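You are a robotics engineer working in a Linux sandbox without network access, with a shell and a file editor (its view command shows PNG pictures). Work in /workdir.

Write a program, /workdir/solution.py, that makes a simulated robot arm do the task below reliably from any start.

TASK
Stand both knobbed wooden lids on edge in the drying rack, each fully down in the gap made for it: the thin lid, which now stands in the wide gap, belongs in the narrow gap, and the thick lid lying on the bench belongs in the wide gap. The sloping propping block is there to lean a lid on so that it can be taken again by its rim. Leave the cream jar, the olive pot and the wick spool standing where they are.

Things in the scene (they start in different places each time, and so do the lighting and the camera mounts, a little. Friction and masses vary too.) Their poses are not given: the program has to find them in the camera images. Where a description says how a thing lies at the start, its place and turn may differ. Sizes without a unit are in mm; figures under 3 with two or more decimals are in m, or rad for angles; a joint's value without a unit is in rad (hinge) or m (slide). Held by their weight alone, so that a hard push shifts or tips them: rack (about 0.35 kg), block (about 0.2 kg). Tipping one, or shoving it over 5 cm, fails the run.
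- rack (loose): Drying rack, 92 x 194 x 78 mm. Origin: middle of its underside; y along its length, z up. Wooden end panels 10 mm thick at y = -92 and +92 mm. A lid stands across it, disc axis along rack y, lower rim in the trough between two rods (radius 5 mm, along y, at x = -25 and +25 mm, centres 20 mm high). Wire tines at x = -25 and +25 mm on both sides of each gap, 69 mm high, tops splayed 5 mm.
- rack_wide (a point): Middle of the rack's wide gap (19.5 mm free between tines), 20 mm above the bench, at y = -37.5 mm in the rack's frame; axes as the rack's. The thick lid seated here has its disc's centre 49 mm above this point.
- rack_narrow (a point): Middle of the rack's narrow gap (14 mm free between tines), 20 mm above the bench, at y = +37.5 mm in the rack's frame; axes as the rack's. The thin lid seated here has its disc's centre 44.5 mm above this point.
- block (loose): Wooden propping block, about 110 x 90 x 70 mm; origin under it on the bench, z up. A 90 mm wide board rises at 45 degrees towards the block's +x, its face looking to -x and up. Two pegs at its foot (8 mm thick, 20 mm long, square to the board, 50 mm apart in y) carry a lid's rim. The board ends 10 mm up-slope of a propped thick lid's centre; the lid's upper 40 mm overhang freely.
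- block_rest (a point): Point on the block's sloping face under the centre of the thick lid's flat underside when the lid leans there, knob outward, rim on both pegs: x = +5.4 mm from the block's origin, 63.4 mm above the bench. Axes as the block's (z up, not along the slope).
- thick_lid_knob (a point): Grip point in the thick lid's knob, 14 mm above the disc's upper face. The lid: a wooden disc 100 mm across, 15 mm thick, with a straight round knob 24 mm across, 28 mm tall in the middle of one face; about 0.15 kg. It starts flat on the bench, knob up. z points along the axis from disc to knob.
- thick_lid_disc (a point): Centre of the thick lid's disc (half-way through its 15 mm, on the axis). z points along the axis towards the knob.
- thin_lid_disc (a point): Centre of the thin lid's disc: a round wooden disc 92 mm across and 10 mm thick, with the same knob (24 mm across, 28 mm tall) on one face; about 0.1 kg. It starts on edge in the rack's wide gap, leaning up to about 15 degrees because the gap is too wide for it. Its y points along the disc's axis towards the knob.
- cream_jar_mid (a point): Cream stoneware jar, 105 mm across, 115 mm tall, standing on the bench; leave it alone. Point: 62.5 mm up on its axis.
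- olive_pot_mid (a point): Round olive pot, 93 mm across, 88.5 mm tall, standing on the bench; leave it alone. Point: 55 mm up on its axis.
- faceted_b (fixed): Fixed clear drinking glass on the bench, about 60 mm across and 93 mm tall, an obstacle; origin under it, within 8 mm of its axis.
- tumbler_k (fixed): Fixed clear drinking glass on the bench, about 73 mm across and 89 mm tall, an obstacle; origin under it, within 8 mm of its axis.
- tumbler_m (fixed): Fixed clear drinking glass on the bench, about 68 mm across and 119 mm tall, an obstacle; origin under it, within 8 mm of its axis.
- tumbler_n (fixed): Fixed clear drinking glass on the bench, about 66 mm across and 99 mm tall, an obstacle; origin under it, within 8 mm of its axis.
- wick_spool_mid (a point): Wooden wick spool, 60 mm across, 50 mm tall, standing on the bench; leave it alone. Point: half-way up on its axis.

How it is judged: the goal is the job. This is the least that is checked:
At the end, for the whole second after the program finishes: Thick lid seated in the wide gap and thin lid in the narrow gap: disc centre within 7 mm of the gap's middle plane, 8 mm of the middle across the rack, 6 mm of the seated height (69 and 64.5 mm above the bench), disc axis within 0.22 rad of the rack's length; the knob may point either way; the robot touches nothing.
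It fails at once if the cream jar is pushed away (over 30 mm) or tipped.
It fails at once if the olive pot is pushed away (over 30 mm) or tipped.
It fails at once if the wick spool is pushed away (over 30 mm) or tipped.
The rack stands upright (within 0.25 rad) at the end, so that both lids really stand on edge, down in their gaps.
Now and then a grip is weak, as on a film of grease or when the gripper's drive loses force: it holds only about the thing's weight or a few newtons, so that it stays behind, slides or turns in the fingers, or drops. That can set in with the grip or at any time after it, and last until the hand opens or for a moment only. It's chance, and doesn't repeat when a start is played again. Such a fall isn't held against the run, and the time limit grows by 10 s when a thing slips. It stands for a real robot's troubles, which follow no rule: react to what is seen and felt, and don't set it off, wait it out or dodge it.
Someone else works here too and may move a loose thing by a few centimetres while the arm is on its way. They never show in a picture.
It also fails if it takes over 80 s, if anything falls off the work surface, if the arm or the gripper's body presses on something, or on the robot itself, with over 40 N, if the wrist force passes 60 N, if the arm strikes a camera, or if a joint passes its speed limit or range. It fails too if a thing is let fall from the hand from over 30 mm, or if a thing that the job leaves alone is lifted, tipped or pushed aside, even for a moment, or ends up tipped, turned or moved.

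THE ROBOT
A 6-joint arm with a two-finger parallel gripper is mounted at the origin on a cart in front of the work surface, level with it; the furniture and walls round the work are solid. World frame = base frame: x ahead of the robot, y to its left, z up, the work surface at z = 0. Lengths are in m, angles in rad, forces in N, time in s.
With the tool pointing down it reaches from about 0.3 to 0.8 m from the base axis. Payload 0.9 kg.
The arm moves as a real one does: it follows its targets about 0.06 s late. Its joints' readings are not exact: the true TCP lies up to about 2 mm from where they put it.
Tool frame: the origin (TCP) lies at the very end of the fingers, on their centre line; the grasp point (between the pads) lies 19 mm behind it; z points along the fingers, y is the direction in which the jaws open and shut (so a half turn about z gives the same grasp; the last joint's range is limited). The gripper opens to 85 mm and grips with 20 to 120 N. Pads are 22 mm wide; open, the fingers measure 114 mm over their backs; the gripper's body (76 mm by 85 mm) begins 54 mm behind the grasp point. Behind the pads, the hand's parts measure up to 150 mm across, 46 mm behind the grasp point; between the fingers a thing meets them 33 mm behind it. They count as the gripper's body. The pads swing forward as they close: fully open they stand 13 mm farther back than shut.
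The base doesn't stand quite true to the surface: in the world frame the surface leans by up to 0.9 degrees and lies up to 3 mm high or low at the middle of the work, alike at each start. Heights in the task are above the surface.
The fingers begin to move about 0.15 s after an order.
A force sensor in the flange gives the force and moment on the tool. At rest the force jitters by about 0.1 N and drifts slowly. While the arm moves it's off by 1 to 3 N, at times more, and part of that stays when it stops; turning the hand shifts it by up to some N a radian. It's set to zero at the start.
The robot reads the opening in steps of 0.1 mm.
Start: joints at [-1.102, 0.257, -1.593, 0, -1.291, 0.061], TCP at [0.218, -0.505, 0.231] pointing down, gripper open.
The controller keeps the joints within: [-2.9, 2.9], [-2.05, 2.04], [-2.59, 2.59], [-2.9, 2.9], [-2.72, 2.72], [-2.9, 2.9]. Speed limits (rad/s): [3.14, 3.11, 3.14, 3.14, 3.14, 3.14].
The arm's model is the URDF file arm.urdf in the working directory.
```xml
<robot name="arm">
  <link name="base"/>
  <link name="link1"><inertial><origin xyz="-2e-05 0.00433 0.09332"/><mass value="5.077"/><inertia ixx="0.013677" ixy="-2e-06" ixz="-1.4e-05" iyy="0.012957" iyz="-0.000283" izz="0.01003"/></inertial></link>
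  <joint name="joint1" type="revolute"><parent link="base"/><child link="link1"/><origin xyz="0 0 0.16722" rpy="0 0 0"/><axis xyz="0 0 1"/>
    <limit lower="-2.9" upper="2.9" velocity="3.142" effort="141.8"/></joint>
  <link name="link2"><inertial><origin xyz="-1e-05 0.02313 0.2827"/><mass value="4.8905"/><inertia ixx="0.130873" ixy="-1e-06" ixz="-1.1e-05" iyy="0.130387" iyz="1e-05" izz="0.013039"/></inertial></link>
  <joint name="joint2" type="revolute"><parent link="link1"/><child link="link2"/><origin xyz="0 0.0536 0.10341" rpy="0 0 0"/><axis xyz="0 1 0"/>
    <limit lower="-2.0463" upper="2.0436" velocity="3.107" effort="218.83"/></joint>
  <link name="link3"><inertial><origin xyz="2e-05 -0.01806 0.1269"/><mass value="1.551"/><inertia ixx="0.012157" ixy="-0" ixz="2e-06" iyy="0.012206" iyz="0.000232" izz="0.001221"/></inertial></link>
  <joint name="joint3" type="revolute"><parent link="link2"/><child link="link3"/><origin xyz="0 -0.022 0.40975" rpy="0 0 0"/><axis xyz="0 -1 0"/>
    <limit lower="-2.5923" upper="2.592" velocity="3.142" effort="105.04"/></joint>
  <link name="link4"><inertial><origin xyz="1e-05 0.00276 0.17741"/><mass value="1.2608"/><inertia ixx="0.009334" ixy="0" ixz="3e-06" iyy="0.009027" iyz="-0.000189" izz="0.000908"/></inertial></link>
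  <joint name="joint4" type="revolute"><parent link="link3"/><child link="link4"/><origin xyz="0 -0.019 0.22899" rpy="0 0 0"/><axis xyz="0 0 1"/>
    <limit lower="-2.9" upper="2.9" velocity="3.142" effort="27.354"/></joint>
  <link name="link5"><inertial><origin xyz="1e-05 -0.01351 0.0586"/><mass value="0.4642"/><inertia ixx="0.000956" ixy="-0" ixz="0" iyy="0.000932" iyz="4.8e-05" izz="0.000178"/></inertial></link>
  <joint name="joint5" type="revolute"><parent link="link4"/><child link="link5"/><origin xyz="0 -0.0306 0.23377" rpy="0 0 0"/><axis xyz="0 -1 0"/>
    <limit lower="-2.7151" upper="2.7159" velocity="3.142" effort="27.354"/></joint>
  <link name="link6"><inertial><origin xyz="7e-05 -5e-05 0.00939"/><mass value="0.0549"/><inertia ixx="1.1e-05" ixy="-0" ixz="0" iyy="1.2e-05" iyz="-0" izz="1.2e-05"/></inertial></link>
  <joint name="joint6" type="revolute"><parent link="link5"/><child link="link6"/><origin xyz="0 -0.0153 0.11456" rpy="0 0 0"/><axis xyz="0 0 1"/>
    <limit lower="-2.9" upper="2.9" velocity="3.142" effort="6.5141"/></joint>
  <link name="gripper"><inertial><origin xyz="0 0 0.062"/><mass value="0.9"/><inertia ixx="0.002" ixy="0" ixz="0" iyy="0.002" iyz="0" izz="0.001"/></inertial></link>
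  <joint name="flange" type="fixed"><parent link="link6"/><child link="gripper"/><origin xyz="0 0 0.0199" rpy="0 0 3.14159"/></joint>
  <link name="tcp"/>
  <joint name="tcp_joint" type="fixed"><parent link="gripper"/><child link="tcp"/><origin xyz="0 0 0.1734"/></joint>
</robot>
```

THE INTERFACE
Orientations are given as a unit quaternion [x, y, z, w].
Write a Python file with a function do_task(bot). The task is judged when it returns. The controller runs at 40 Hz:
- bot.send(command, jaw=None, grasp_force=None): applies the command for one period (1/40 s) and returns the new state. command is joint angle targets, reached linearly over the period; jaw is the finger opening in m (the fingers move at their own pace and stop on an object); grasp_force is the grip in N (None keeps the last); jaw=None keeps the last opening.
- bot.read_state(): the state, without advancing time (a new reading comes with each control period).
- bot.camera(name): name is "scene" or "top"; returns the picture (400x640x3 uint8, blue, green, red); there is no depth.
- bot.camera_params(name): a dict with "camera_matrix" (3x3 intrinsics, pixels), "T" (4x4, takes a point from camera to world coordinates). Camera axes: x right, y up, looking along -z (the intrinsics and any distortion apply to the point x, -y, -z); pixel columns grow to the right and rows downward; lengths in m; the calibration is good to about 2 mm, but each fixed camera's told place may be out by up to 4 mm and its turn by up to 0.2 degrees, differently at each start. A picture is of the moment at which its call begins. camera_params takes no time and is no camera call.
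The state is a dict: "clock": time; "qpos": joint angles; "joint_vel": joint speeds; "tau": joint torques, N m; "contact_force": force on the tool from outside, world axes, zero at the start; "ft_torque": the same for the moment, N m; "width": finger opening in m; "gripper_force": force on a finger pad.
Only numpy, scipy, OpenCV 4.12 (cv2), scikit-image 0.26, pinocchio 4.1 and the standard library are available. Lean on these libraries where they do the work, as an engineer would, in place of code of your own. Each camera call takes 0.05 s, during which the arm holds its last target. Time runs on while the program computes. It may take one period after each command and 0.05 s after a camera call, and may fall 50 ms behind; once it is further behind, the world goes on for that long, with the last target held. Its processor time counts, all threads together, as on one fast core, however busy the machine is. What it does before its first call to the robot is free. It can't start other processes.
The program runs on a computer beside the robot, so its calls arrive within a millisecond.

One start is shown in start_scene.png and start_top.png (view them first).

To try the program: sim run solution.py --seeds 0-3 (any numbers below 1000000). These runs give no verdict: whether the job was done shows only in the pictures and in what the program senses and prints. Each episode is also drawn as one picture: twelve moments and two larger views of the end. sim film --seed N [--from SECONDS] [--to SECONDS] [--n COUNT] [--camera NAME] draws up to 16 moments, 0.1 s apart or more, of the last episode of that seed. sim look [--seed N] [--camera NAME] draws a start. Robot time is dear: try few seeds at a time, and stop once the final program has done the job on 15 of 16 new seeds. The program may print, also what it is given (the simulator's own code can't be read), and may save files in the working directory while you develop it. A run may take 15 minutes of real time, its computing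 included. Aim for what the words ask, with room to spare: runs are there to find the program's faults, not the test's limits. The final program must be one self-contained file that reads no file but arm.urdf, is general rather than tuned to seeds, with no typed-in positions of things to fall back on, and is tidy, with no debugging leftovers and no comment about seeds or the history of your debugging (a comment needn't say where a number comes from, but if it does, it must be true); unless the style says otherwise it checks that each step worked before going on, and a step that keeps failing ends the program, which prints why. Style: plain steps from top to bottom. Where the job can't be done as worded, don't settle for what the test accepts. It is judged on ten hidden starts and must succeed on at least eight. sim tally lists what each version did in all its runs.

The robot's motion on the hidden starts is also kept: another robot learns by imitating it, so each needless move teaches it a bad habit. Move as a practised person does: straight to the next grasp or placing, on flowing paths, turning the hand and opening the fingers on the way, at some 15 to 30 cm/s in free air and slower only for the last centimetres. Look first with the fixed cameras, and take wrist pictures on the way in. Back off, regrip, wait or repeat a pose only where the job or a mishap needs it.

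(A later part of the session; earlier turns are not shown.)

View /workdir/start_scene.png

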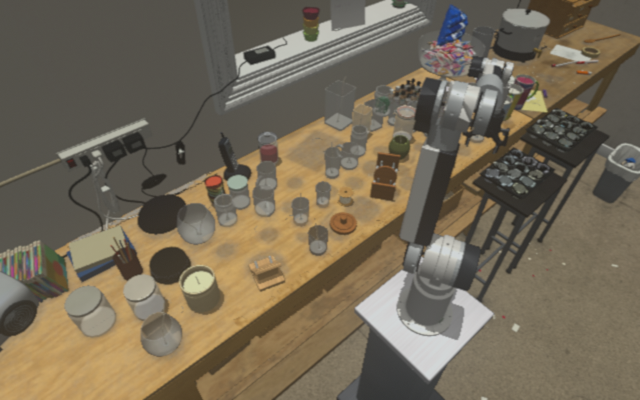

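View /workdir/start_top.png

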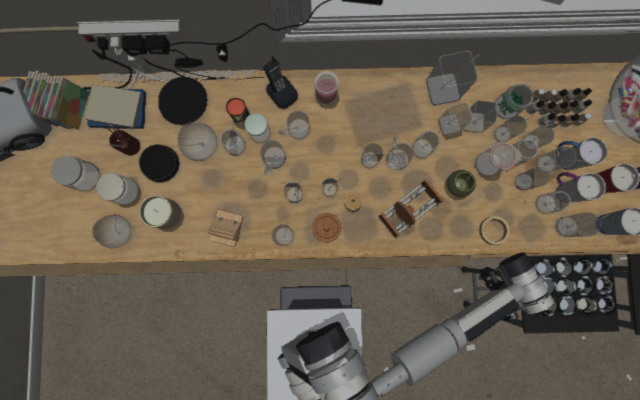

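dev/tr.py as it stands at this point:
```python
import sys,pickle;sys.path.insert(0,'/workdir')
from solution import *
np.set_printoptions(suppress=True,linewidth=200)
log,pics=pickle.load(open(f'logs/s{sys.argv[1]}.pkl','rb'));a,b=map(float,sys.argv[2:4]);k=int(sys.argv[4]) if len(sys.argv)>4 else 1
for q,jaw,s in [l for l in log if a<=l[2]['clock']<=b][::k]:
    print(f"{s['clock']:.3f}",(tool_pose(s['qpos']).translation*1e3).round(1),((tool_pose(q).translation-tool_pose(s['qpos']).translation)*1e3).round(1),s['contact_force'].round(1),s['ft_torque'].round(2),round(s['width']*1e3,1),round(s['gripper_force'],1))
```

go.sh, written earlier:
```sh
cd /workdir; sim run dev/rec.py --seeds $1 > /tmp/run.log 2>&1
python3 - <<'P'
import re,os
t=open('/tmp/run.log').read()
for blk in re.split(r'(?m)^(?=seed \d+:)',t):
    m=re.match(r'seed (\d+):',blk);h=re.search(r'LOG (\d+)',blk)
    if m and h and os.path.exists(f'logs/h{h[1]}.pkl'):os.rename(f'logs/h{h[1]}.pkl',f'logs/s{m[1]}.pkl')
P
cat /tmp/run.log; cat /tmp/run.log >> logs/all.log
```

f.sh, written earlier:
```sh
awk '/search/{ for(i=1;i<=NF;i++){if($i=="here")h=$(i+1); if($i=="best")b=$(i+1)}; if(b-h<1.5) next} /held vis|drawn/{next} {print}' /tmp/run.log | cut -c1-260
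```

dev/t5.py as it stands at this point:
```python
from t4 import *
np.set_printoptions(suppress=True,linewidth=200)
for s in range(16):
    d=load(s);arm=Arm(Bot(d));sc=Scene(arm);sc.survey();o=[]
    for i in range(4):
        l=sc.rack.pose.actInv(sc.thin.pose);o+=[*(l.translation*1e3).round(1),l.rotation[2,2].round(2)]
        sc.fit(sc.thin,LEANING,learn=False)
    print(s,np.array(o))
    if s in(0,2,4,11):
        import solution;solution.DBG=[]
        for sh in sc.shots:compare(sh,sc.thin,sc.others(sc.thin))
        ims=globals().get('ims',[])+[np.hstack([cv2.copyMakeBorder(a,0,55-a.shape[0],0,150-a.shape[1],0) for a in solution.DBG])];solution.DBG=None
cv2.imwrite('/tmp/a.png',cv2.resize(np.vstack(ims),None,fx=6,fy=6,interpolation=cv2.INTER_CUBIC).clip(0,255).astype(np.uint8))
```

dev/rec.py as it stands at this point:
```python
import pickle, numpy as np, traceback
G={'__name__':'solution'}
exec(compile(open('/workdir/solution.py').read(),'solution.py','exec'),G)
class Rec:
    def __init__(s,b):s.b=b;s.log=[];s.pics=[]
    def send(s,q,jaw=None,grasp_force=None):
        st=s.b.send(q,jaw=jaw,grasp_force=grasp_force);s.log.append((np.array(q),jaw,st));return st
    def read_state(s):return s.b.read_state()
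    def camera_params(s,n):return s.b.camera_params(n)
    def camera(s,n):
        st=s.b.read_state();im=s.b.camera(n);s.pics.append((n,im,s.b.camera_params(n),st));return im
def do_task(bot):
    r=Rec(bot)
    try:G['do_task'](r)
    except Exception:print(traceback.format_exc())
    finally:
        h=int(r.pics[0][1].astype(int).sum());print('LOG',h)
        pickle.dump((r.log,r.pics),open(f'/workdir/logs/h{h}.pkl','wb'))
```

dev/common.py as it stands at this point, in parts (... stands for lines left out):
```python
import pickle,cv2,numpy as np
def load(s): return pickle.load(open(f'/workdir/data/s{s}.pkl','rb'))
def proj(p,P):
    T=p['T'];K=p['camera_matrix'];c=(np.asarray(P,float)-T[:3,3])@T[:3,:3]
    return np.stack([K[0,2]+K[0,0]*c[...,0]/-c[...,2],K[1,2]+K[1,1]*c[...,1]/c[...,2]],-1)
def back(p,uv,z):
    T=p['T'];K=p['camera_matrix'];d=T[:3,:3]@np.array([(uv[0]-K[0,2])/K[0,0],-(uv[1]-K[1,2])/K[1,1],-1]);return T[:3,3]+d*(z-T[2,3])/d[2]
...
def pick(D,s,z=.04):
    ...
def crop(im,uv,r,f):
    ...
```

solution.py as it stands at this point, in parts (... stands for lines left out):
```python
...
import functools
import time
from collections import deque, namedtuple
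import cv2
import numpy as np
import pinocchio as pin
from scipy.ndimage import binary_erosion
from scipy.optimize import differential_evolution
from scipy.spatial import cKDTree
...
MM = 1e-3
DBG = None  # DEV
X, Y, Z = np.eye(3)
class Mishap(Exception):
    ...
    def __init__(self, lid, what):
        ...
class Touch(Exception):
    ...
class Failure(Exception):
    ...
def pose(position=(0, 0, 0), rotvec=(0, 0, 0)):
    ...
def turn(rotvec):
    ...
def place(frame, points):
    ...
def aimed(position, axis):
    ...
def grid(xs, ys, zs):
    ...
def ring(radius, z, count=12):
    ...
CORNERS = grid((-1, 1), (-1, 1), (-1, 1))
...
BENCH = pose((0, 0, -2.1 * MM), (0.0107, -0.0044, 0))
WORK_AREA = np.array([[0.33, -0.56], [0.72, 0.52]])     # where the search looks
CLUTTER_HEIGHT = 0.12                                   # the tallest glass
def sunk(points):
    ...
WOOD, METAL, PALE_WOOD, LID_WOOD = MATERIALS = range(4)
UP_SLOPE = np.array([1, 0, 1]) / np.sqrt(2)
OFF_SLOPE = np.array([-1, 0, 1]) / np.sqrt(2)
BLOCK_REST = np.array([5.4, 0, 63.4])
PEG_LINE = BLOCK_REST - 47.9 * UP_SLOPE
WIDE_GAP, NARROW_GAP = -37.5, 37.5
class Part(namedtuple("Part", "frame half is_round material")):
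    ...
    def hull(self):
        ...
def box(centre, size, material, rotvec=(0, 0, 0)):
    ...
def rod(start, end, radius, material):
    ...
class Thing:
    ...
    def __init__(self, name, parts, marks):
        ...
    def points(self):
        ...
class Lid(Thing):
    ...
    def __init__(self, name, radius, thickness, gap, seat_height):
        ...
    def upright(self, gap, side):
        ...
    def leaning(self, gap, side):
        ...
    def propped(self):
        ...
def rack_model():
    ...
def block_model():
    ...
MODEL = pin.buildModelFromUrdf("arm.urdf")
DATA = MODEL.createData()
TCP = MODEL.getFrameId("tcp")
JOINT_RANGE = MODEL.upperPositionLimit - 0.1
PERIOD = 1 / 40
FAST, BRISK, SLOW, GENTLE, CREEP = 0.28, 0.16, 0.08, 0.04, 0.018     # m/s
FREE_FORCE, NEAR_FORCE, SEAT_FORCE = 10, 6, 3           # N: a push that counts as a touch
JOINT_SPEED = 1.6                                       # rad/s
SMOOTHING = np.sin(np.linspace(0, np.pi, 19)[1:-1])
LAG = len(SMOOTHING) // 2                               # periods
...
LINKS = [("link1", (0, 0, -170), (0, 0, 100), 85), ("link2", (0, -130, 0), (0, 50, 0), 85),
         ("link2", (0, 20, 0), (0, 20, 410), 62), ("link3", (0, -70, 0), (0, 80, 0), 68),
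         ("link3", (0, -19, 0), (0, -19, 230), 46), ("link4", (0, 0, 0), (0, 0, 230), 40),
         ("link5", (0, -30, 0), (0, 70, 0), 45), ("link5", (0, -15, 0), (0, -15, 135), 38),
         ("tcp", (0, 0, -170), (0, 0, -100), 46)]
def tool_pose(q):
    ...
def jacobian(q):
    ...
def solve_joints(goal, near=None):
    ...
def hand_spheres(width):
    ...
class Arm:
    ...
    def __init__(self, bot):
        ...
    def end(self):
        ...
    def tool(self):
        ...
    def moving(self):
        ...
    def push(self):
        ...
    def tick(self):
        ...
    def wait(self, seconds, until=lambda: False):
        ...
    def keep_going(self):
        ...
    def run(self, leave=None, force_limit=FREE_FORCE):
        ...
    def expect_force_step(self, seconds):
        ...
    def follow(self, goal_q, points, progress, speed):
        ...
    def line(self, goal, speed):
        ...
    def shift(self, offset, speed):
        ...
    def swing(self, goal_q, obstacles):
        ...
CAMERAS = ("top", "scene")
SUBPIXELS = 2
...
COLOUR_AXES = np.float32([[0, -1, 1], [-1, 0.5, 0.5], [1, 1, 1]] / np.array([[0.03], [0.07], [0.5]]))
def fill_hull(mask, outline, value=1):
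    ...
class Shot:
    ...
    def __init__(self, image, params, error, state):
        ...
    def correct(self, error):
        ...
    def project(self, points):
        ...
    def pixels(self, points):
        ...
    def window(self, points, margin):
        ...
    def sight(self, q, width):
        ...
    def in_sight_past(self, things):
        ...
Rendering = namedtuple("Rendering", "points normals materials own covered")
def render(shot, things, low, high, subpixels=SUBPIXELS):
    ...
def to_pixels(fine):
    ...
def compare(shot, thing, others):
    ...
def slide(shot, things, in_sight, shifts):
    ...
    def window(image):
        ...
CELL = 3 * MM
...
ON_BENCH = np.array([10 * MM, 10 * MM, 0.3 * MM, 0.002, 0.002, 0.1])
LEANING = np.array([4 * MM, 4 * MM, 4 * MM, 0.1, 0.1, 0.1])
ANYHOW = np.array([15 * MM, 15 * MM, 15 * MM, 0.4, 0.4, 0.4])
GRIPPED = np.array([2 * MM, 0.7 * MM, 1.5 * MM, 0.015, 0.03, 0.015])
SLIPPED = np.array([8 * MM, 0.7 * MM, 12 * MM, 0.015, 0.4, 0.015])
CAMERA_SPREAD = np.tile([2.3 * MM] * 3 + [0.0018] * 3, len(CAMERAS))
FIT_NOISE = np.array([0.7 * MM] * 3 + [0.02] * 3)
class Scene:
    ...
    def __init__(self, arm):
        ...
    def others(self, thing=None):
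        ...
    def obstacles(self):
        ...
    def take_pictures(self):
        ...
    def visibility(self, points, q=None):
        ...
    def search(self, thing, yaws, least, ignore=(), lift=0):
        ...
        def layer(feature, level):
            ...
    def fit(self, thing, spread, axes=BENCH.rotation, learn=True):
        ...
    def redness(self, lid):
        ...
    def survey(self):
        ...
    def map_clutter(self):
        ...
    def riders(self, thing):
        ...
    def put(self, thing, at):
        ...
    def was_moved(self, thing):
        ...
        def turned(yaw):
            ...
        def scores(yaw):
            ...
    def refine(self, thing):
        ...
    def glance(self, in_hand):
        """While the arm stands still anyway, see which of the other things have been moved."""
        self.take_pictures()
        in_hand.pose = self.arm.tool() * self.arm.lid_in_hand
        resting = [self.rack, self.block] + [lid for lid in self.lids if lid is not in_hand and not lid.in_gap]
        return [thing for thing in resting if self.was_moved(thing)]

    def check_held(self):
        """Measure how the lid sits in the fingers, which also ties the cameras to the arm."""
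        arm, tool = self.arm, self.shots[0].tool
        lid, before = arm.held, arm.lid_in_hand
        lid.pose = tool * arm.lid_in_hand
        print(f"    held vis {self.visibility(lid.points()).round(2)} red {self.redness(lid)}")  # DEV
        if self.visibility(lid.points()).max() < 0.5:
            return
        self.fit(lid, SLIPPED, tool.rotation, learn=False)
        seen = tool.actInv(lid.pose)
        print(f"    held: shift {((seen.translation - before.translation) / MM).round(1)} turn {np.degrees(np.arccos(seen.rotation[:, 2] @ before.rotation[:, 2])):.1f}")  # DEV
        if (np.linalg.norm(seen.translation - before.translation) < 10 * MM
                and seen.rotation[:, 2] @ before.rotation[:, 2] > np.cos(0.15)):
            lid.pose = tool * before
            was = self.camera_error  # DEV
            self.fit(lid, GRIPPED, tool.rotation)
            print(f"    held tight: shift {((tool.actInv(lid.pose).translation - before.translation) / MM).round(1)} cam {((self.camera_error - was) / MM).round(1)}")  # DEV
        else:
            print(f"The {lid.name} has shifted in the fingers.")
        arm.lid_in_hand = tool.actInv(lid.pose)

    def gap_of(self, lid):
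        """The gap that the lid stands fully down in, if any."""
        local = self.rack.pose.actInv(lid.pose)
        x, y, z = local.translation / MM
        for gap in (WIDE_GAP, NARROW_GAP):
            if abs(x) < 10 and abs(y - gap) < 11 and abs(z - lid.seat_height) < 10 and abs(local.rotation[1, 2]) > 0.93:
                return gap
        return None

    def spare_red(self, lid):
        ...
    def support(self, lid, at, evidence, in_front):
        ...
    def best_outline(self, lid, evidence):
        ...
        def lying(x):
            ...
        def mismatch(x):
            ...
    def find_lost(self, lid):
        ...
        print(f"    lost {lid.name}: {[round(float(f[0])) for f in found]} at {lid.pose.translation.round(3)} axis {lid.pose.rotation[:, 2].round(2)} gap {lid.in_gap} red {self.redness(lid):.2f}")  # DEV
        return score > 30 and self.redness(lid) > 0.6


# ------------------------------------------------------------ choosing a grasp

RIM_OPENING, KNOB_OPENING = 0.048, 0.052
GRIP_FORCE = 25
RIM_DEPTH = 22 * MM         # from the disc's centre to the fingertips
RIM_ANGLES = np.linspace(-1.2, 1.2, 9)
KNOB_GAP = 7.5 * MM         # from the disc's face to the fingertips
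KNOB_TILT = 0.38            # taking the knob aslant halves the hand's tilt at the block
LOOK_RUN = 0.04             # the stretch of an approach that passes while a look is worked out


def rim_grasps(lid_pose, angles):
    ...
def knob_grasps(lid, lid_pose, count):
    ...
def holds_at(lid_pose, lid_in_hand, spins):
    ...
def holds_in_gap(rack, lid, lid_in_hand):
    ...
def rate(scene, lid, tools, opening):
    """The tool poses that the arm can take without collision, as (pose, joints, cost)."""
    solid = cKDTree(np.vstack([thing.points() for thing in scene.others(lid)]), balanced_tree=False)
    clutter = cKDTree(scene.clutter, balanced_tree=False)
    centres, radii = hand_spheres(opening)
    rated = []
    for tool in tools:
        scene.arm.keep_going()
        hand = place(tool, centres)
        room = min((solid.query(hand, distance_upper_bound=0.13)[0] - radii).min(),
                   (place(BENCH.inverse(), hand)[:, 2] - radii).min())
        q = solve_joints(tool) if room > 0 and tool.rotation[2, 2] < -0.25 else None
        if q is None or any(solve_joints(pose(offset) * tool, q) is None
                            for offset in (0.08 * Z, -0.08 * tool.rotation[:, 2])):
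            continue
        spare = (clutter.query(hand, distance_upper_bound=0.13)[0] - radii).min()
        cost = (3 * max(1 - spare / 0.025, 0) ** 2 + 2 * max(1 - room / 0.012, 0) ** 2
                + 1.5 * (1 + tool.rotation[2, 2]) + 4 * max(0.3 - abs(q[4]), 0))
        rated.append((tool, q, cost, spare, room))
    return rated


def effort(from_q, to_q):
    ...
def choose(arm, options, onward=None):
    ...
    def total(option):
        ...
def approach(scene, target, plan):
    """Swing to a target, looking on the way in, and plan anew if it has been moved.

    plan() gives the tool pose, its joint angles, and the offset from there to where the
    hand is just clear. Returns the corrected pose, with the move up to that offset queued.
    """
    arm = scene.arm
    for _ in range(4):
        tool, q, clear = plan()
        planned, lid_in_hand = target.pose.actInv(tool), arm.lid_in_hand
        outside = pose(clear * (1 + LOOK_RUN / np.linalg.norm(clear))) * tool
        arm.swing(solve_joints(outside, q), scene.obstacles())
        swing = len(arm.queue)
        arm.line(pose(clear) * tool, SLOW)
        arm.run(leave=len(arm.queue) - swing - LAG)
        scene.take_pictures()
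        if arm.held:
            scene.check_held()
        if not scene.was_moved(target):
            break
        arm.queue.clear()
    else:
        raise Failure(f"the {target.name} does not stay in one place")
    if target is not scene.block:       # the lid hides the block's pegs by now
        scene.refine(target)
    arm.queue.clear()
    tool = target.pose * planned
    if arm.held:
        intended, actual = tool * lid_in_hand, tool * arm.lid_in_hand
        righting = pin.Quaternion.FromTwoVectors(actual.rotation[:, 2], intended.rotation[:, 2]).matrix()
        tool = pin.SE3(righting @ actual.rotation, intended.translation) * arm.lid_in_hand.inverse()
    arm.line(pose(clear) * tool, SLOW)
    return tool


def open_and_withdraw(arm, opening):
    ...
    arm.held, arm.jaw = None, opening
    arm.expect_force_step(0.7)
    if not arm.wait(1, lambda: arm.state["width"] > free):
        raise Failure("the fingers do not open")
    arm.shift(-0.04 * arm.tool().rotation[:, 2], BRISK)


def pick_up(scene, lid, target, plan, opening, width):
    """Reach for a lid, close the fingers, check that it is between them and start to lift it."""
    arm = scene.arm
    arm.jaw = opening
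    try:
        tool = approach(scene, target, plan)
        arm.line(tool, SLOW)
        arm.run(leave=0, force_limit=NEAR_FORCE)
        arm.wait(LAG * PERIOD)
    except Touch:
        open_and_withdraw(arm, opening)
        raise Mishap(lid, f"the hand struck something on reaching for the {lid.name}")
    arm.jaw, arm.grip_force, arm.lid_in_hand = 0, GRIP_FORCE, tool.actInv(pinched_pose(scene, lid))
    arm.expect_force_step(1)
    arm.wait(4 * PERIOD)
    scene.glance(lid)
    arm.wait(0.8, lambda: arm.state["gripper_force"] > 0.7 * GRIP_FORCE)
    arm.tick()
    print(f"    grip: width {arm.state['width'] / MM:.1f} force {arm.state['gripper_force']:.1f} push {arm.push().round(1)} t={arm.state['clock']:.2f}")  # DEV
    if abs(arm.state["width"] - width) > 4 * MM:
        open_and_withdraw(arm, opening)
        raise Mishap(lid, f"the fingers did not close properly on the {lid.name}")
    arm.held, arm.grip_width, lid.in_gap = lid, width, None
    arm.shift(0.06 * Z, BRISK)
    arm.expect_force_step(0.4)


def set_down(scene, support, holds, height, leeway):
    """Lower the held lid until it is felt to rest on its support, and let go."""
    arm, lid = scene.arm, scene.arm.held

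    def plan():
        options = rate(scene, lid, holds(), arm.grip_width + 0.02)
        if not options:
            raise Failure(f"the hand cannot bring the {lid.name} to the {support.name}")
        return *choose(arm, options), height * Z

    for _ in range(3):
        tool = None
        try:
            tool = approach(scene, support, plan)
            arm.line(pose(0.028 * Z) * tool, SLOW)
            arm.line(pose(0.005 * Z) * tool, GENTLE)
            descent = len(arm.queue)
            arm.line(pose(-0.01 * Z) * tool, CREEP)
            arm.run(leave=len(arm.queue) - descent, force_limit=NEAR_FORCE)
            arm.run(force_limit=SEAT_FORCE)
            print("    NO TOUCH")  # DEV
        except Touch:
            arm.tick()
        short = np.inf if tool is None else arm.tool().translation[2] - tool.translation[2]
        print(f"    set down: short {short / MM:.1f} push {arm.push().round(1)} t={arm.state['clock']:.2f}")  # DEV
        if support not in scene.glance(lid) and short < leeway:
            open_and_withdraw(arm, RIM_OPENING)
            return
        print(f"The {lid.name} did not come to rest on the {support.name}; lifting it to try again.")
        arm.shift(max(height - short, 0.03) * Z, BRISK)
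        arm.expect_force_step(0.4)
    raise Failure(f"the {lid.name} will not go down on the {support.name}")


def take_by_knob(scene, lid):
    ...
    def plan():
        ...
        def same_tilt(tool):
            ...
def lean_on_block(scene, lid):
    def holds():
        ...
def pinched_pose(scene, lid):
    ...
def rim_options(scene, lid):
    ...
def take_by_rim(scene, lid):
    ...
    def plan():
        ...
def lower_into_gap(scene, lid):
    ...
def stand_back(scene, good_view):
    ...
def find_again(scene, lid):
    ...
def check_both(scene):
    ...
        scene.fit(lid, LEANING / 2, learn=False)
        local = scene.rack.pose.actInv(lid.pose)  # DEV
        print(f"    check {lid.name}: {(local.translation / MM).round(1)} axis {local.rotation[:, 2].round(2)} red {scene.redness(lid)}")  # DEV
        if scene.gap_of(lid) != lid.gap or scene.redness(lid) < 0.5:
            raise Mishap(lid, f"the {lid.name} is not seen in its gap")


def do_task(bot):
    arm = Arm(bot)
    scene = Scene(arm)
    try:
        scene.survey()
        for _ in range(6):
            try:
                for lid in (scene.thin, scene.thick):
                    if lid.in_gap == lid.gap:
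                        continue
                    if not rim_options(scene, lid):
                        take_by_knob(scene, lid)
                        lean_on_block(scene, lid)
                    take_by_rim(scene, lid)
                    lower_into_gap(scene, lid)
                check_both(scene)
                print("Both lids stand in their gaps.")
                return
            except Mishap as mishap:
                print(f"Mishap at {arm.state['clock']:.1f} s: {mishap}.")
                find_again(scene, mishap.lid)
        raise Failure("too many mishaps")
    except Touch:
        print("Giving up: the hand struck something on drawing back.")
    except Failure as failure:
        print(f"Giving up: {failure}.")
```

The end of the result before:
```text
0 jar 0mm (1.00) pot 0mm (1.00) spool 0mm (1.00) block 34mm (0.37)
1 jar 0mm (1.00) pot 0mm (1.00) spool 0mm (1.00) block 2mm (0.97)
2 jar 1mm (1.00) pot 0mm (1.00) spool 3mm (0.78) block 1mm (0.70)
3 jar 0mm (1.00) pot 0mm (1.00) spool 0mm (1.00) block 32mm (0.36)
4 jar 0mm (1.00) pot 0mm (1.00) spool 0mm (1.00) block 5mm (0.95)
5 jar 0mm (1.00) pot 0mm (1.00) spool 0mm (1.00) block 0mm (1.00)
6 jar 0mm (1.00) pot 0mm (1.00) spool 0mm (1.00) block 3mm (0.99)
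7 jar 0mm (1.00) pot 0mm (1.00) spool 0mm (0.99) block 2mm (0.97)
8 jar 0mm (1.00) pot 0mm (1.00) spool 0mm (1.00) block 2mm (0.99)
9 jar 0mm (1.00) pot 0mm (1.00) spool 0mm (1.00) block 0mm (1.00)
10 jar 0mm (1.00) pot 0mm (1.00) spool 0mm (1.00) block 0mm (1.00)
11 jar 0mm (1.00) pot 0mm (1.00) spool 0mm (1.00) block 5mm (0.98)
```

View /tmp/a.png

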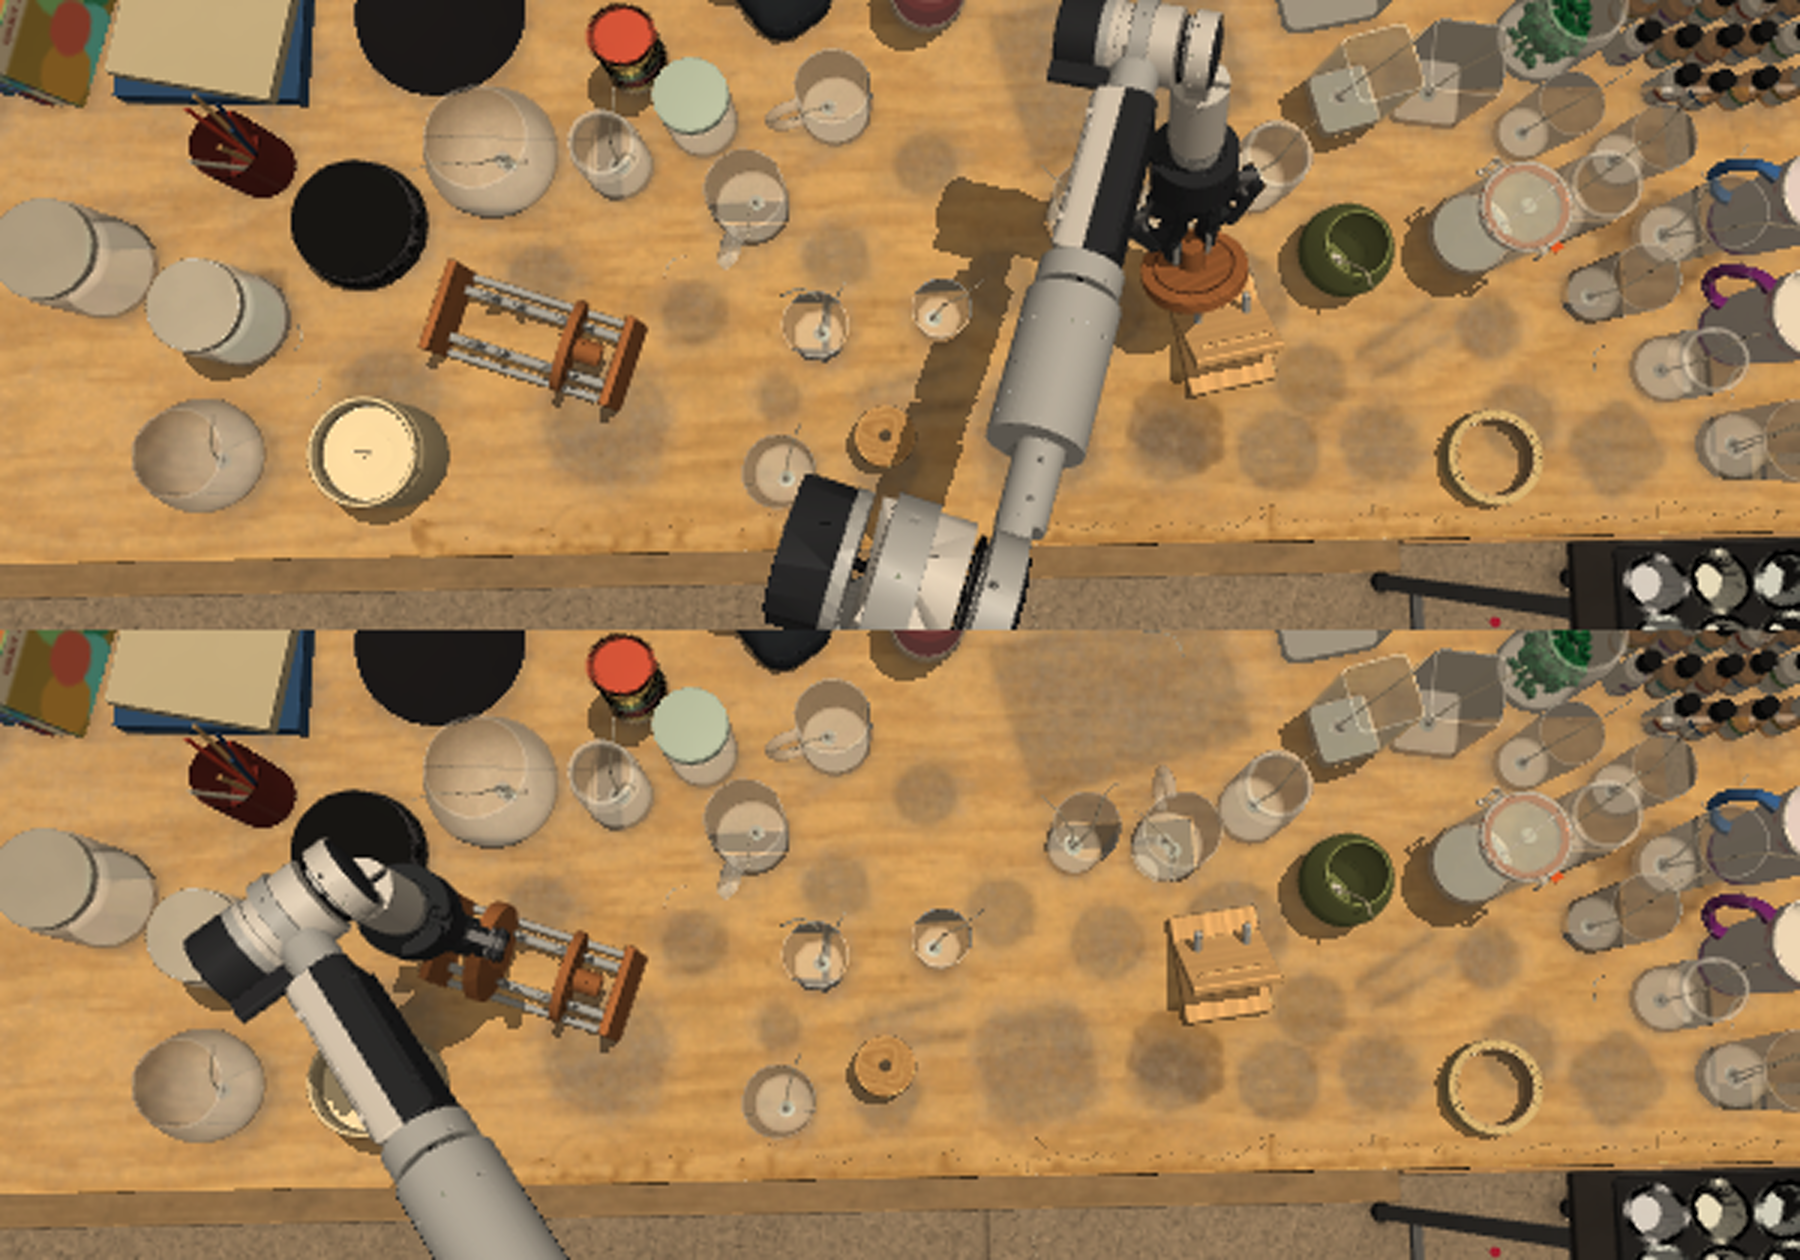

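```bash
cd /workdir; python3 - <<'E'
import sys;sys.path[:0]=['dev','.']
import pickle,cv2,numpy as np
from common import proj,back
log,pics=pickle.load(open('logs/s2.pkl','rb'));P=back(pics[0][2],(120+(1580%630)/1.5+12,130+138/1.5-8),.03);rows=[]
for k in(0,1):
    row=[]
    for p in pics[k::2][:8]:
        a=cv2.resize(cv2.getRectSubPix(p[1],(66,66),tuple(map(float,proj(p[2],P)))),None,fx=3.5,fy=3.5,interpolation=cv2.INTER_CUBIC);cv2.putText(a,f"{p[3]['clock']:.1f}",(3,14),0,.5,(0,255,255));row.append(a)
    rows.append(np.hstack(row))
cv2.imwrite('/tmp/a.png',np.vstack(rows))
E
python3 dev/tr.py 2 10.0 11.2 2
```

View /tmp/a.png

```text
10.008 [ 520.1 -157.6   21.5] [ 0.  -0.1  0.1] [-4.3  1.6  0.7] [-0.22 -0.06  0.04] 27.5 0.1
10.058 [ 520.3 -157.6   21.6] [-0.1 -0.1  0.1] [-2.5 -0.3  8.4] [-0.02 -0.13 -0.01] 22.9 26.2
10.108 [ 520.3 -157.6   21.6] [-0.1 -0.1  0.1] [-2.7  0.2  7.1] [-0.02 -0.12 -0.01] 22.9 26.1
10.158 [ 520.3 -157.6   21.6] [-0.1 -0.1  0.3] [-2.6  0.2  7.2] [-0.02 -0.13 -0.01] 22.9 26.1
10.208 [ 520.3 -157.6   21.6] [-0.1 -0.1  1.3] [-2.7  0.1  7.2] [-0.02 -0.13 -0.01] 22.9 26.1
10.258 [ 520.3 -157.6   21.6] [-0.1 -0.1  3.3] [-2.6  0.1  7.2] [-0.02 -0.13 -0.01] 22.9 26.1
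10.308 [ 520.  -157.5   21.9] [ 0.2 -0.2  6.3] [-3.1  1.1 -1.9] [-0.35 -0.16  0.03] 22.9 25.4
10.358 [ 519.  -156.8   24.2] [ 1.3 -0.9  8.8] [-3.4  0.7 -1.6] [-0.34 -0.14  0.03] 22.9 25.4
10.408 [ 518.1 -156.2   28.6] [ 2.2 -1.6 10.5] [-3.7  1.1 -1.7] [-0.33 -0.15  0.02] 22.9 25.4
10.458 [ 517.6 -155.6   34.9] [ 2.8 -2.1 11.4] [-4.   1.5 -1.5] [-0.33 -0.12  0.04] 22.9 25.4
10.508 [ 517.9 -155.5   43.1] [ 2.4 -2.2 11.1] [-3.4  1.9 -1.2] [-0.32 -0.14  0.02] 22.9 25.4
10.558 [ 518.7 -156.1   52.2] [ 1.7 -1.6 10.2] [-3.3  1.4 -1.5] [-0.32 -0.14  0.02] 22.9 25.4
10.608 [ 519.5 -156.6   61.7] [ 0.9 -1.   9.6] [-3.   1.  -1.6] [-0.32 -0.16  0.02] 22.9 25.4
10.658 [ 519.9 -157.    71.2] [ 0.5 -0.3  9.7] [-2.5  1.7 -2.2] [-0.33 -0.16  0.02] 22.9 25.4
10.708 [ 520.2 -157.    81. ] [ 0.3  0.5 10.5] [-3.   2.5 -1.9] [-0.34 -0.1   0.03] 22.9 25.4
10.758 [ 521.4 -156.9   92.1] [-0.9  1.7 10.8] [-2.9  1.9 -1.9] [-0.35 -0.14  0.02] 22.9 25.4
10.808 [ 522.5 -156.1  104.2] [-2.   3.2 11. ] [-3.1  0.9 -1.3] [-0.35 -0.16  0.01] 22.9 25.4
10.858 [ 522.6 -154.2  116.7] [-2.3  4.6 11.3] [-3.6  0.5 -0.3] [-0.35 -0.13  0.02] 22.9 25.4
10.908 [ 522.1 -151.3  129.7] [-2.2  6.2 11.2] [-3.5  0.4 -0.4] [-0.34 -0.1   0.02] 22.9 25.4
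10.958 [ 521.6 -147.4  142.9] [-2.   8.  10.6] [-3.3  0.4 -0. ] [-0.34 -0.08  0.03] 22.9 25.4
11.008 [ 521.1 -141.9  156. ] [-2.   9.3  9.5] [-3.3  0.5 -0.3] [-0.32 -0.07  0.02] 22.9 25.4
11.058 [ 520.7 -135.   168.6] [-2.1 10.2  8.3] [-3.9  0.7  0.1] [-0.31 -0.05  0.02] 22.9 25.4
11.108 [ 520.2 -127.   180.3] [-2.2 11.1  7.3] [-5.5  1.5 -0.1] [-0.31 -0.05  0.02] 22.9 25.4
11.158 [ 519.6 -118.1  191.1] [-2.3 11.8  6.4] [-3.6  1.6 -0.4] [-0.3  -0.03  0.02] 22.9 25.4
```

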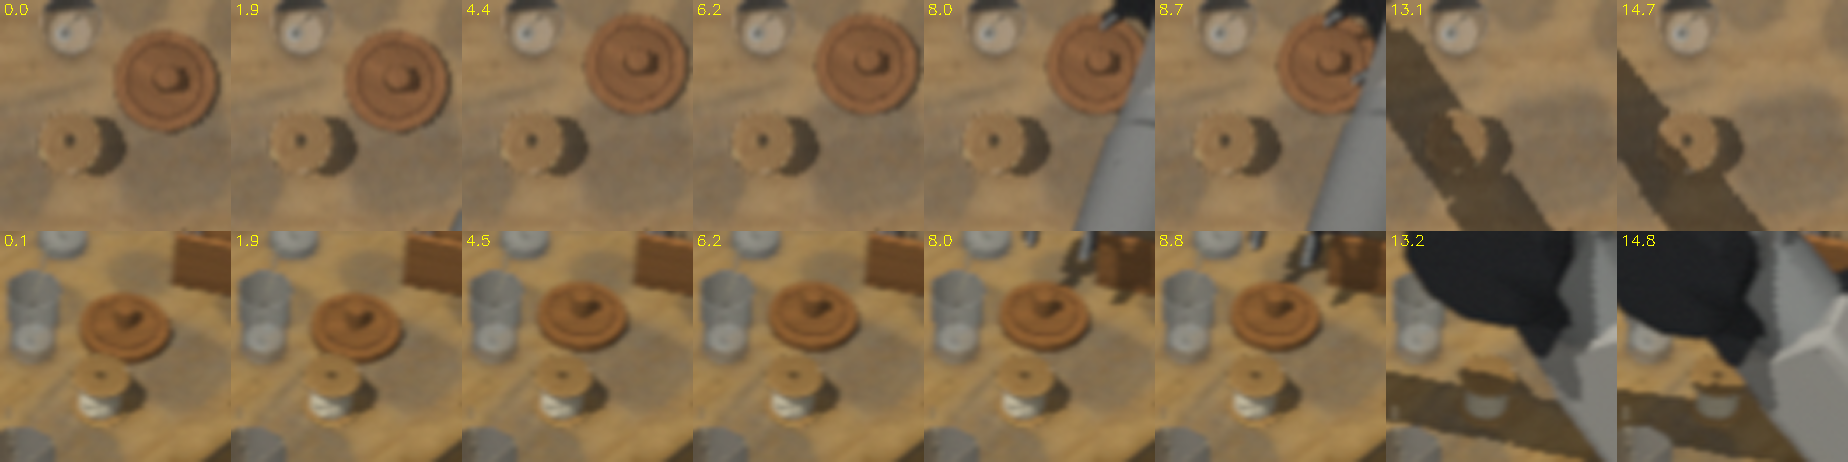

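```bash
cd /workdir; python3 - <<'E'
s=open('solution.py').read()
def rep(a,b):
    global s
    assert a in s,a
    s=s.replace(a,b)
def between(a,b,new):
    global s
    i=s.index(a);j=s.index(b,i);s=s[:i]+new+s[j:]
between("    def check_held(self):","    def gap_of",'''    def check_held(self):
        """Measure how the lid sits in the fingers, which also ties the cameras to the arm. True if it has tilted."""
        arm, tool = self.arm, self.shots[0].tool
        lid, before = arm.held, arm.lid_in_hand
        lid.pose = tool * before
        if self.visibility(lid.points()).max() < 0.5:
            return False
        self.fit(lid, SLIPPED, tool.rotation, learn=False)
        change = before.actInv(tool.actInv(lid.pose))
        tilted = change.rotation[2, 2] < np.cos(0.15)
        print(f"    held: shift {(change.translation / MM).round(1)} turn {np.degrees(np.arccos(change.rotation[2, 2])):.1f}")  # DEV
        if (tilted or np.linalg.norm(change.translation) > 10 * MM) and self.redness(lid) > 0.7:
            print(f"The {lid.name} has shifted in the fingers.")
        else:
            lid.pose, tilted = tool * before, False
            self.fit(lid, GRIPPED, tool.rotation)
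        arm.lid_in_hand = tool.actInv(lid.pose)
        return tilted

''')
rep("    for _ in range(4):\n        tool, q, clear","    for attempt in range(4):\n        tool, q, clear")
rep('''        if arm.held:
            scene.check_held()
        if not scene.was_moved(target):
            break
''','''        tilted = arm.held and scene.check_held() and attempt == 0
        if not scene.was_moved(target) and not tilted:
            break
''')
rep("and plan anew if it has been moved.","and plan anew if it was moved or the held lid has tilted.")
between("def pick_up(","def set_down(",'''def close_fingers(arm):
    """Wait for closing fingers to come to rest. True if they then press firmly."""
    for _ in range(30):
        before = arm.state["width"]
        arm.tick()
        if abs(arm.state["width"] - before) < 0.3 * MM:
            break
    return arm.state["gripper_force"] > GRIP_FORCE / 2


def pick_up(scene, lid, target, plan, opening, width):
    """Reach for a lid, close the fingers, check that it is firmly between them and start to lift it."""
    arm = scene.arm
    arm.jaw = opening
    try:
        tool = approach(scene, target, plan)
        if scene.visibility(lid.points()).max() > 0.5 and scene.redness(lid) < 0.3:
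            arm.queue.clear()
            raise Mishap(lid, f"the {lid.name} is not where it was")
        arm.line(tool, SLOW)
        arm.run(leave=0, force_limit=NEAR_FORCE)
        arm.wait(LAG * PERIOD)
    except Touch:
        open_and_withdraw(arm, opening)
        raise Mishap(lid, f"the hand struck something on reaching for the {lid.name}")
    arm.jaw, arm.grip_force, arm.lid_in_hand = 0, GRIP_FORCE, tool.actInv(pinched_pose(scene, lid))
    arm.expect_force_step(1)
    arm.wait(FINGER_DELAY)
    scene.glance(lid)
    firm = close_fingers(arm)
    print(f"    grip: width {arm.state['width'] / MM:.1f} force {arm.state['gripper_force']:.1f} push {arm.push().round(1)} t={arm.state['clock']:.2f}")  # DEV
    if not firm and abs(arm.state["width"] - width) < 4 * MM:
        print(f"The grip on the {lid.name} is weak; gripping again.")
        for arm.jaw in (width + 0.012, 0):
            arm.wait(FINGER_DELAY + 3 * PERIOD)
        firm = close_fingers(arm)
    if not firm or abs(arm.state["width"] - width) > 4 * MM:
        open_and_withdraw(arm, opening)
        raise Mishap(lid, f"the fingers did not close properly on the {lid.name}")
    arm.held, arm.grip_width, lid.in_gap = lid, width, None
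    arm.shift(0.06 * Z, BRISK)
    arm.expect_force_step(0.4)


''')
rep("GRIP_FORCE = 25\n","GRIP_FORCE = 25             # N: enough to carry a lid, little enough to let it slide in a collision\nFINGER_DELAY = 0.15         # s\n")
rep('''        q = solve_joints(tool) if room > 0 and tool.rotation[2, 2] < -0.25 else None
''','''        spare = (clutter.query(hand, distance_upper_bound=0.13)[0] - radii).min()
        q = solve_joints(tool) if room > 0 and spare > -5 * MM and tool.rotation[2, 2] < -0.25 else None
''')
rep('''            continue
        spare = (clutter.query(hand, distance_upper_bound=0.13)[0] - radii).min()
''','''            continue
''')
open('solution.py','w').write(s)
E
cat > dev/inj.py <<'E'
import json,pickle,numpy as np,traceback
exec(open('/workdir/dev/rec.py').read().split('def do_task')[0])
class Inj(Rec):
    n=0;last=None;t0=None;plan=None
    def send(s,q,jaw=None,grasp_force=None):
        st=s.b.read_state()
        if s.plan is None:
            h=int(s.pics[0][1].astype(int).sum());s.plan=json.load(open('/workdir/dev/inj.json'))[str(h)];print('INJECT',s.plan)
        if jaw==0 and s.last:
            s.n+=1
            if s.n==s.plan[0]:s.t0=st['clock']+s.plan[1]
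        s.last=jaw
        if s.t0 and s.t0<=st['clock']<s.t0+s.plan[2] and jaw==0: jaw=(.0125,.0255,.017)[s.plan[0]-1]
        return Rec.send(s,q,jaw,grasp_force)
def do_task(bot):
    r=Inj(bot)
    try:G['do_task'](r)
    except Exception:print(traceback.format_exc())
    finally:
        h=int(r.pics[0][1].astype(int).sum());print('LOG',h)
        pickle.dump((r.log,r.pics),open(f'/workdir/logs/h{h}.pkl','wb'))
E
cat > dev/mkinj.py <<'E'
import json,pickle,sys
P=eval(sys.argv[1])
json.dump({str(int(pickle.load(open(f'/workdir/data/s{s}.pkl','rb'))['top'].astype(int).sum())):v for s,v in P.items()},open('/workdir/dev/inj.json','w'))
E
sed -i 's#dev/rec.py#${2:-dev/rec.py}#' dev/go.sh
python3 dev/mkinj.py "{0:(1,.5,.5),1:(1,1.2,.3),2:(2,1.6,.3),3:(3,.85,.3)}"; time sh dev/go.sh 0-3 dev/inj.py >/dev/null; sh dev/f.sh
```

```text
seed 0: ran (33.17 s, 1.09 s of it while the program computed)
  peaks (forces smoothed over 0.04 s; joint_speed as a share of its limit): {'wrist_N': 9.33, 'joint_speed': 0.5}
  printed:
        chose q [-0.56  0.47 -1.66  0.01 -1.02 -0.67] spare 97 room 16 tilt 1
    INJECT [1, 0.5, 0.5]
        refine rack: [-0.4  0.7 -0. ] turn [-0.   0.   0.1] vis [0.37 0.6 ] t=2.17
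        grip: width 9.4 force 29.9 push [-1.8  1.5  2.5] t=3.42
        chose q [-0.66  0.58 -1.49  0.01 -1.07 -0.76] spare 34 room 24 tilt 1
    Mishap at 4.2 s: the thin lid slipped out of the fingers.
        lost thin lid: [262, 214, 239] at [ 0.471 -0.338  0.06 ] axis [ 0.11 -0.98 -0.18] gap -37.5 red 0.92
        chose q [-0.56  0.47 -1.66  0.01 -1.02 -0.67] spare 97 room 16 tilt 1
        refine rack: [-0.1  0.1 -0. ] turn [-0.  0.  0.] vis [0.38 0.58] t=6.40
        grip: width 9.4 force 29.6 push [-0.7  0.2  2.2] t=7.70
        chose q [-0.66  0.58 -1.49  0.01 -1.07 -0.76] spare 34 room 24 tilt 1
        refine rack: [-0.1  0.4  0. ] turn [-0.  0.  0.] vis [0.48 0.59] t=8.90
        set down: short -0.4 push [-0.4  1.4 11.1] t=10.45
    The thin lid is down in its gap at 10.8 s.
        chose q [-0.3   0.7  -1.51  0.1  -1.31  0.18] spare 19 room 20 tilt 22
        refine thick lid: [0.1 0.4 0. ] turn [ 0. -0. -0.] vis [0.3 1. ] t=12.43
        grip: width 22.9 force 25.5 push [ 0.5 -1.6  7.5] t=13.68
        chose q [ 0.44  0.88 -1.09 -0.05 -1.65 -2.39] spare 38 room 19 tilt 27
        held: shift [ 1.3 -0.6  0.2] turn 1.6
        set down: short 1.0 push [1.4 0.8 6.6] t=17.75
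        search block: here 0.0 best 5.7
        refine block: [ 5.  -0.1  0. ] turn [-0.   0.  -1.8] vis [0.78 0.82] t=17.75
    The block has been moved by 52 mm.
    The thick lid did not come to rest on the block; lifting it to try again.
        chose q [ 0.38  1.03 -0.88 -0.1  -1.83 -1.96] spare 7 room 15 tilt 35
        held: shift [ 0.8 -0.6  0.2] turn 0.2
        search block: here -6.9 best 14.9
        refine block: [-0.4  2.9  0.1] turn [ 0.   0.  -3.6] vis [0.93 1.  ] t=19.31
    The block has been moved by 54 mm.
        chose q [ 0.48  0.96 -1.01 -0.14 -1.76 -2.02] spare 43 room 15 tilt 34
        held: shift [ 0.1  0.  -0.2] turn 1.0
        set down: short 1.5 push [ 2.  -1.1  6.9] t=21.63
        chose q [ 0.84  0.52 -2.05 -1.29 -1.    0.36] spare 90 room 10 tilt 55
        refine thick lid: [-0.  -0.8  1.4] turn [ 0.  -1.1  0.1] vis [1.   0.65] t=24.21
        grip: width 14.5 force 30.8 push [-0.4 -0.2 -1. ] t=25.46
        chose q [-0.56  0.46 -1.66  0.01 -1.03 -0.67] spare 102 room 24 tilt 1
        held: shift [ 0.3 -0.3  0. ] turn 0.6
        refine rack: [ 0.5  0.6 -0. ] turn [-0.   0.   0.2] vis [0.33 0.63] t=28.58
        set down: short -0.5 push [1.9 0.2 7.1] t=30.06
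    The thick lid is down in its gap at 30.4 s.
        check thin lid: [ 0.  38.5 64.3] axis [ 0.01  1.   -0.03] red 0.9876242876052856
        check thick lid: [ -0.3 -37.2  66.4] axis [0.02 1.   0.  ] red 0.9757640957832336
    Both lids stand in their gaps.
    LOG 75684227
seed 1: ran (27.59 s, 0.97 s of it while the program computed)
  peaks (forces smoothed over 0.04 s; joint_speed as a share of its limit): {'wrist_N': 6.67, 'joint_speed': 0.5}
  printed:
        chose q [ 0.65  0.64 -1.37  0.01 -1.12  0.97] spare 65 room 16 tilt 1
    INJECT [1, 1.2, 0.3]
        refine rack: [ 0.4 -0.4  0. ] turn [ 0.  -0.  -0.1] vis [0.65 1.  ] t=4.48
        grip: width 9.4 force 29.7 push [0.4 0.1 2.1] t=5.71
        chose q [ 0.58  0.52 -1.57  0.01 -1.04  0.9 ] spare inf room 24 tilt 1
    Mishap at 6.9 s: the thin lid slipped out of the fingers.
        lost thin lid: [157, 137, 61] at [0.524 0.301 0.068] axis [-0.32 -0.94 -0.13] gap 37.5 red 0.97
        chose q [-0.4   0.73 -1.43  0.25 -1.29  0.54] spare 22 room 20 tilt 22
        refine thick lid: [ 0.6 -2.1 -0. ] turn [ 0. -0. -0.] vis [0.84 1.  ] t=10.94
        grip: width 22.9 force 26.2 push [ 0.3 -0.6  6.6] t=12.19
        chose q [-0.44  0.87 -1.11 -0.17 -1.53  2.48] spare 31 room 20 tilt 23
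        held: shift [ 1.4 -3.1 -0.1] turn 2.5
        set down: short 0.5 push [1.9 0.1 7.1] t=15.77
        chose q [-0.98  0.82 -1.36  0.9  -1.44 -0.15] spare 70 room 10 tilt 55
        refine thick lid: [ 0.2 -3.6  2.2] turn [-0.3  0.5  0.2] vis [1. 1.] t=18.52
        grip: width 14.5 force 31.0 push [-0.7 -0.  -1.1] t=19.69
        chose q [ 0.65  0.64 -1.37  0.01 -1.12  0.97] spare 70 room 24 tilt 1
        held: shift [ 4.1 -0.1 -0.2] turn 0.5
        refine rack: [-0.1 -0.7  0. ] turn [ 0.  -0.   0.3] vis [0.79 1.  ] t=23.57
        set down: short 0.9 push [-2.6 -0.4  9.5] t=24.94
    The thick lid is down in its gap at 25.3 s.
        check thin lid: [ 0.3 42.6 64.8] axis [-0.    0.99 -0.11] red 0.9724940061569214
        check thick lid: [ -0.2 -37.4  71.1] axis [ 0.   -1.   -0.02] red 1.0
    Both lids stand in their gaps.
    LOG 71631721
seed 2: ran (32.25 s, 2.05 s of it while the program computed)
  peaks (forces smoothed over 0.04 s; joint_speed as a share of its limit): {'wrist_N': 11.57, 'joint_speed': 0.5}; upsets: ['thick_lid was moved 19 mm at 2.5 s']
  printed:
        chose q [-0.5   0.53 -1.56  0.   -1.05 -1.08] spare 74 room 16 tilt 0
    INJECT [2, 1.6, 0.3]
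        refine rack: [-0.5  1.   0. ] turn [-0.  -0.   0.2] vis [0.19 0.88] t=2.06
        search thick lid: here 753.6 best 951.8
        refine thick lid: [-1.  -0.7 -0. ] turn [ 0.  0. -0.] vis [1. 1.] t=3.13
    The thick lid has been moved by 18 mm.
        grip: width 9.4 force 29.8 push [-0.3  0.2  1.9] t=3.33
        chose q [-0.55  0.68 -1.33  0.   -1.13 -1.14] spare 64 room 24 tilt 0
        refine rack: [-0.1  0.1  0. ] turn [-0.  -0.  -0.1] vis [0.32 0.85] t=4.63
        set down: short -0.4 push [-0.5  0.9  9.7] t=6.23
    The thin lid is down in its gap at 6.6 s.
        chose q [-0.37  0.69 -1.5   0.26 -1.26 -2.59] spare 44 room 20 tilt 22
        refine thick lid: [-0.1  0.2 -0. ] turn [0. 0. 0.] vis [0.91 1.  ] t=8.18
        grip: width 22.9 force 26.0 push [ 0.7 -0.8  7.5] t=9.46
        chose q [ 0.42  0.74 -1.32  0.54 -1.43 -0.45] spare 74 room 15 tilt 35
    Mishap at 11.2 s: the thick lid slipped out of the fingers.
        lost thick lid: [-33, 527, 521] at [ 0.412 -0.004  0.033] axis [-0.57 -0.01  0.82] gap None red 0.97
        chose q [-0.2   0.04 -2.34  0.65 -0.59 -0.02] spare 37 room 30 tilt 25
        refine thick lid: [ 0.5  0.3 -0.2] turn [ 0.1 -1.3  0. ] vis [0.66 0.99] t=14.15
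        grip: width 0.0 force 0.0 push [ 0.1  0.1 -0. ] t=15.55
    Mishap at 15.8 s: the fingers did not close properly on the thick lid.
        lost thick lid: [-42, 478, 479] at [ 0.411 -0.003  0.033] axis [-0.61  0.04  0.79] gap None red 0.97
        chose q [-0.07 -0.   -2.39  0.43 -0.47  0.1 ] spare 22 room 32 tilt 21
        refine thick lid: [ 0.6 -0.  -0.4] turn [0.4 0.  0.3] vis [0.66 0.95] t=18.14
        grip: width 0.0 force 0.0 push [-0.1  0.2  0. ] t=19.54
    Mishap at 19.8 s: the fingers did not close properly on the thick lid.
        lost thick lid: [-37, 445, 440] at [ 0.412 -0.005  0.033] axis [-0.57 -0.07  0.82] gap None red 0.96
        chose q [-0.1   0.05 -2.32  0.39 -0.58 -0.15] spare 21 room 34 tilt 18
        refine thick lid: [-0.   0.7  0.6] turn [-1.7  0.1 -1.2] vis [0.65 0.97] t=21.98
        grip: width 0.0 force 0.0 push [-0.1 -0.  -0. ] t=23.35
    Mishap at 23.6 s: the fingers did not close properly on the thick lid.
        lost thick lid: [-33, 481, 485] at [ 0.411 -0.004  0.034] axis [-0.6   0.01  0.8 ] gap None red 0.97
        chose q [ 0.04  0.89 -1.37  0.05 -1.81  1.61] spare -3 room 19 tilt 53
        refine thick lid: [ 0.7 -1.7 -2.2] turn [1.6 7.6 1.1] vis [0.79 1.  ] t=26.64
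    Mishap at 27.4 s: the hand struck something on reaching for the thick lid.
        lost thick lid: [-73, 516, 517] at [ 0.412 -0.005  0.033] axis [ 0.51  0.08 -0.85] gap None red 0.96
    Giving up: the thick lid lies where the hand cannot take it.
    LOG 74129025
seed 3: ran (24.57 s, 0.59 s of it while the program computed)
  peaks (forces smoothed over 0.04 s; joint_speed as a share of its limit): {'wrist_N': 9.28, 'joint_speed': 0.51}; upsets: ['thick_lid was moved 25 mm at 1.8 s']
  printed:
        chose q [-0.67  0.58 -1.5   0.   -1.07 -1.19] spare 69 room 16 tilt 0
    INJECT [3, 0.85, 0.3]
        refine rack: [-1.3 -0.2 -0. ] turn [-0.   0.  -0.4] vis [0.6 0.5] t=1.93
        search thick lid: here 635.6 best 997.4
        refine thick lid: [-0.4 -0.2 -0. ] turn [-0.  0.  0.] vis [1. 1.] t=3.01
    The thick lid has been moved by 26 mm.
        grip: width 9.4 force 29.5 push [-0.4 -0.1 -1.2] t=3.21
        chose q [-0.62  0.43 -1.72  0.   -1.   -1.14] spare inf room 24 tilt 0
        refine rack: [ 0.5 -0.8  0. ] turn [ 0.   0.  -0.1] vis [0.29 0.53] t=4.53
        set down: short -0.5 push [-0.5  1.3 10.1] t=6.01
    The thin lid is down in its gap at 6.3 s.
        chose q [-0.2   0.55 -1.78 -0.07 -1.19 -0.17] spare 52 room 20 tilt 22
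        refine thick lid: [ 0.  -0.2 -0. ] turn [ 0. -0. -0.] vis [0.6 1. ] t=7.91
        grip: width 22.9 force 25.8 push [1.5 0.6 6.2] t=9.16
        chose q [ 0.65  0.61 -1.49  0.26 -1.37 -2.57] spare 28 room 20 tilt 23
        held: shift [-0.5 -0.   1.3] turn 2.8
        set down: short 2.6 push [ 2.7  0.8 10.4] t=13.36
        chose q [ 1.25  0.45 -2.03 -0.99 -1.07 -2.62] spare 82 room 14 tilt 48
        refine thick lid: [ 1.  -1.7 -2.4] turn [-0.3 -0.4  0.3] vis [1.   0.49] t=15.16
        grip: width 14.6 force 29.2 push [-1.2 -0.5  1.8] t=16.43
        chose q [-0.68  0.57 -1.5   0.   -1.08 -1.19] spare 76 room 24 tilt 0
        refine rack: [ 1.4 -1.1  0.1] turn [-0.   0.  -0.3] vis [0.43 0.48] t=20.33
        set down: short 3.1 push [ 1.   1.3 11.3] t=21.66
    The thick lid is down in its gap at 22.0 s.
        check thin lid: [-1.3 38.6 62.6] axis [ 0.02  0.99 -0.13] red 0.9539919495582581
        check thick lid: [  1.1 -38.4  72.6] axis [ 0.03  1.   -0.  ] red 0.934809148311615
    Both lids stand in their gaps.
    LOG 74243127
4 run

real	3m5.588s
user	0m0.125s
sys	0m0.019s
```

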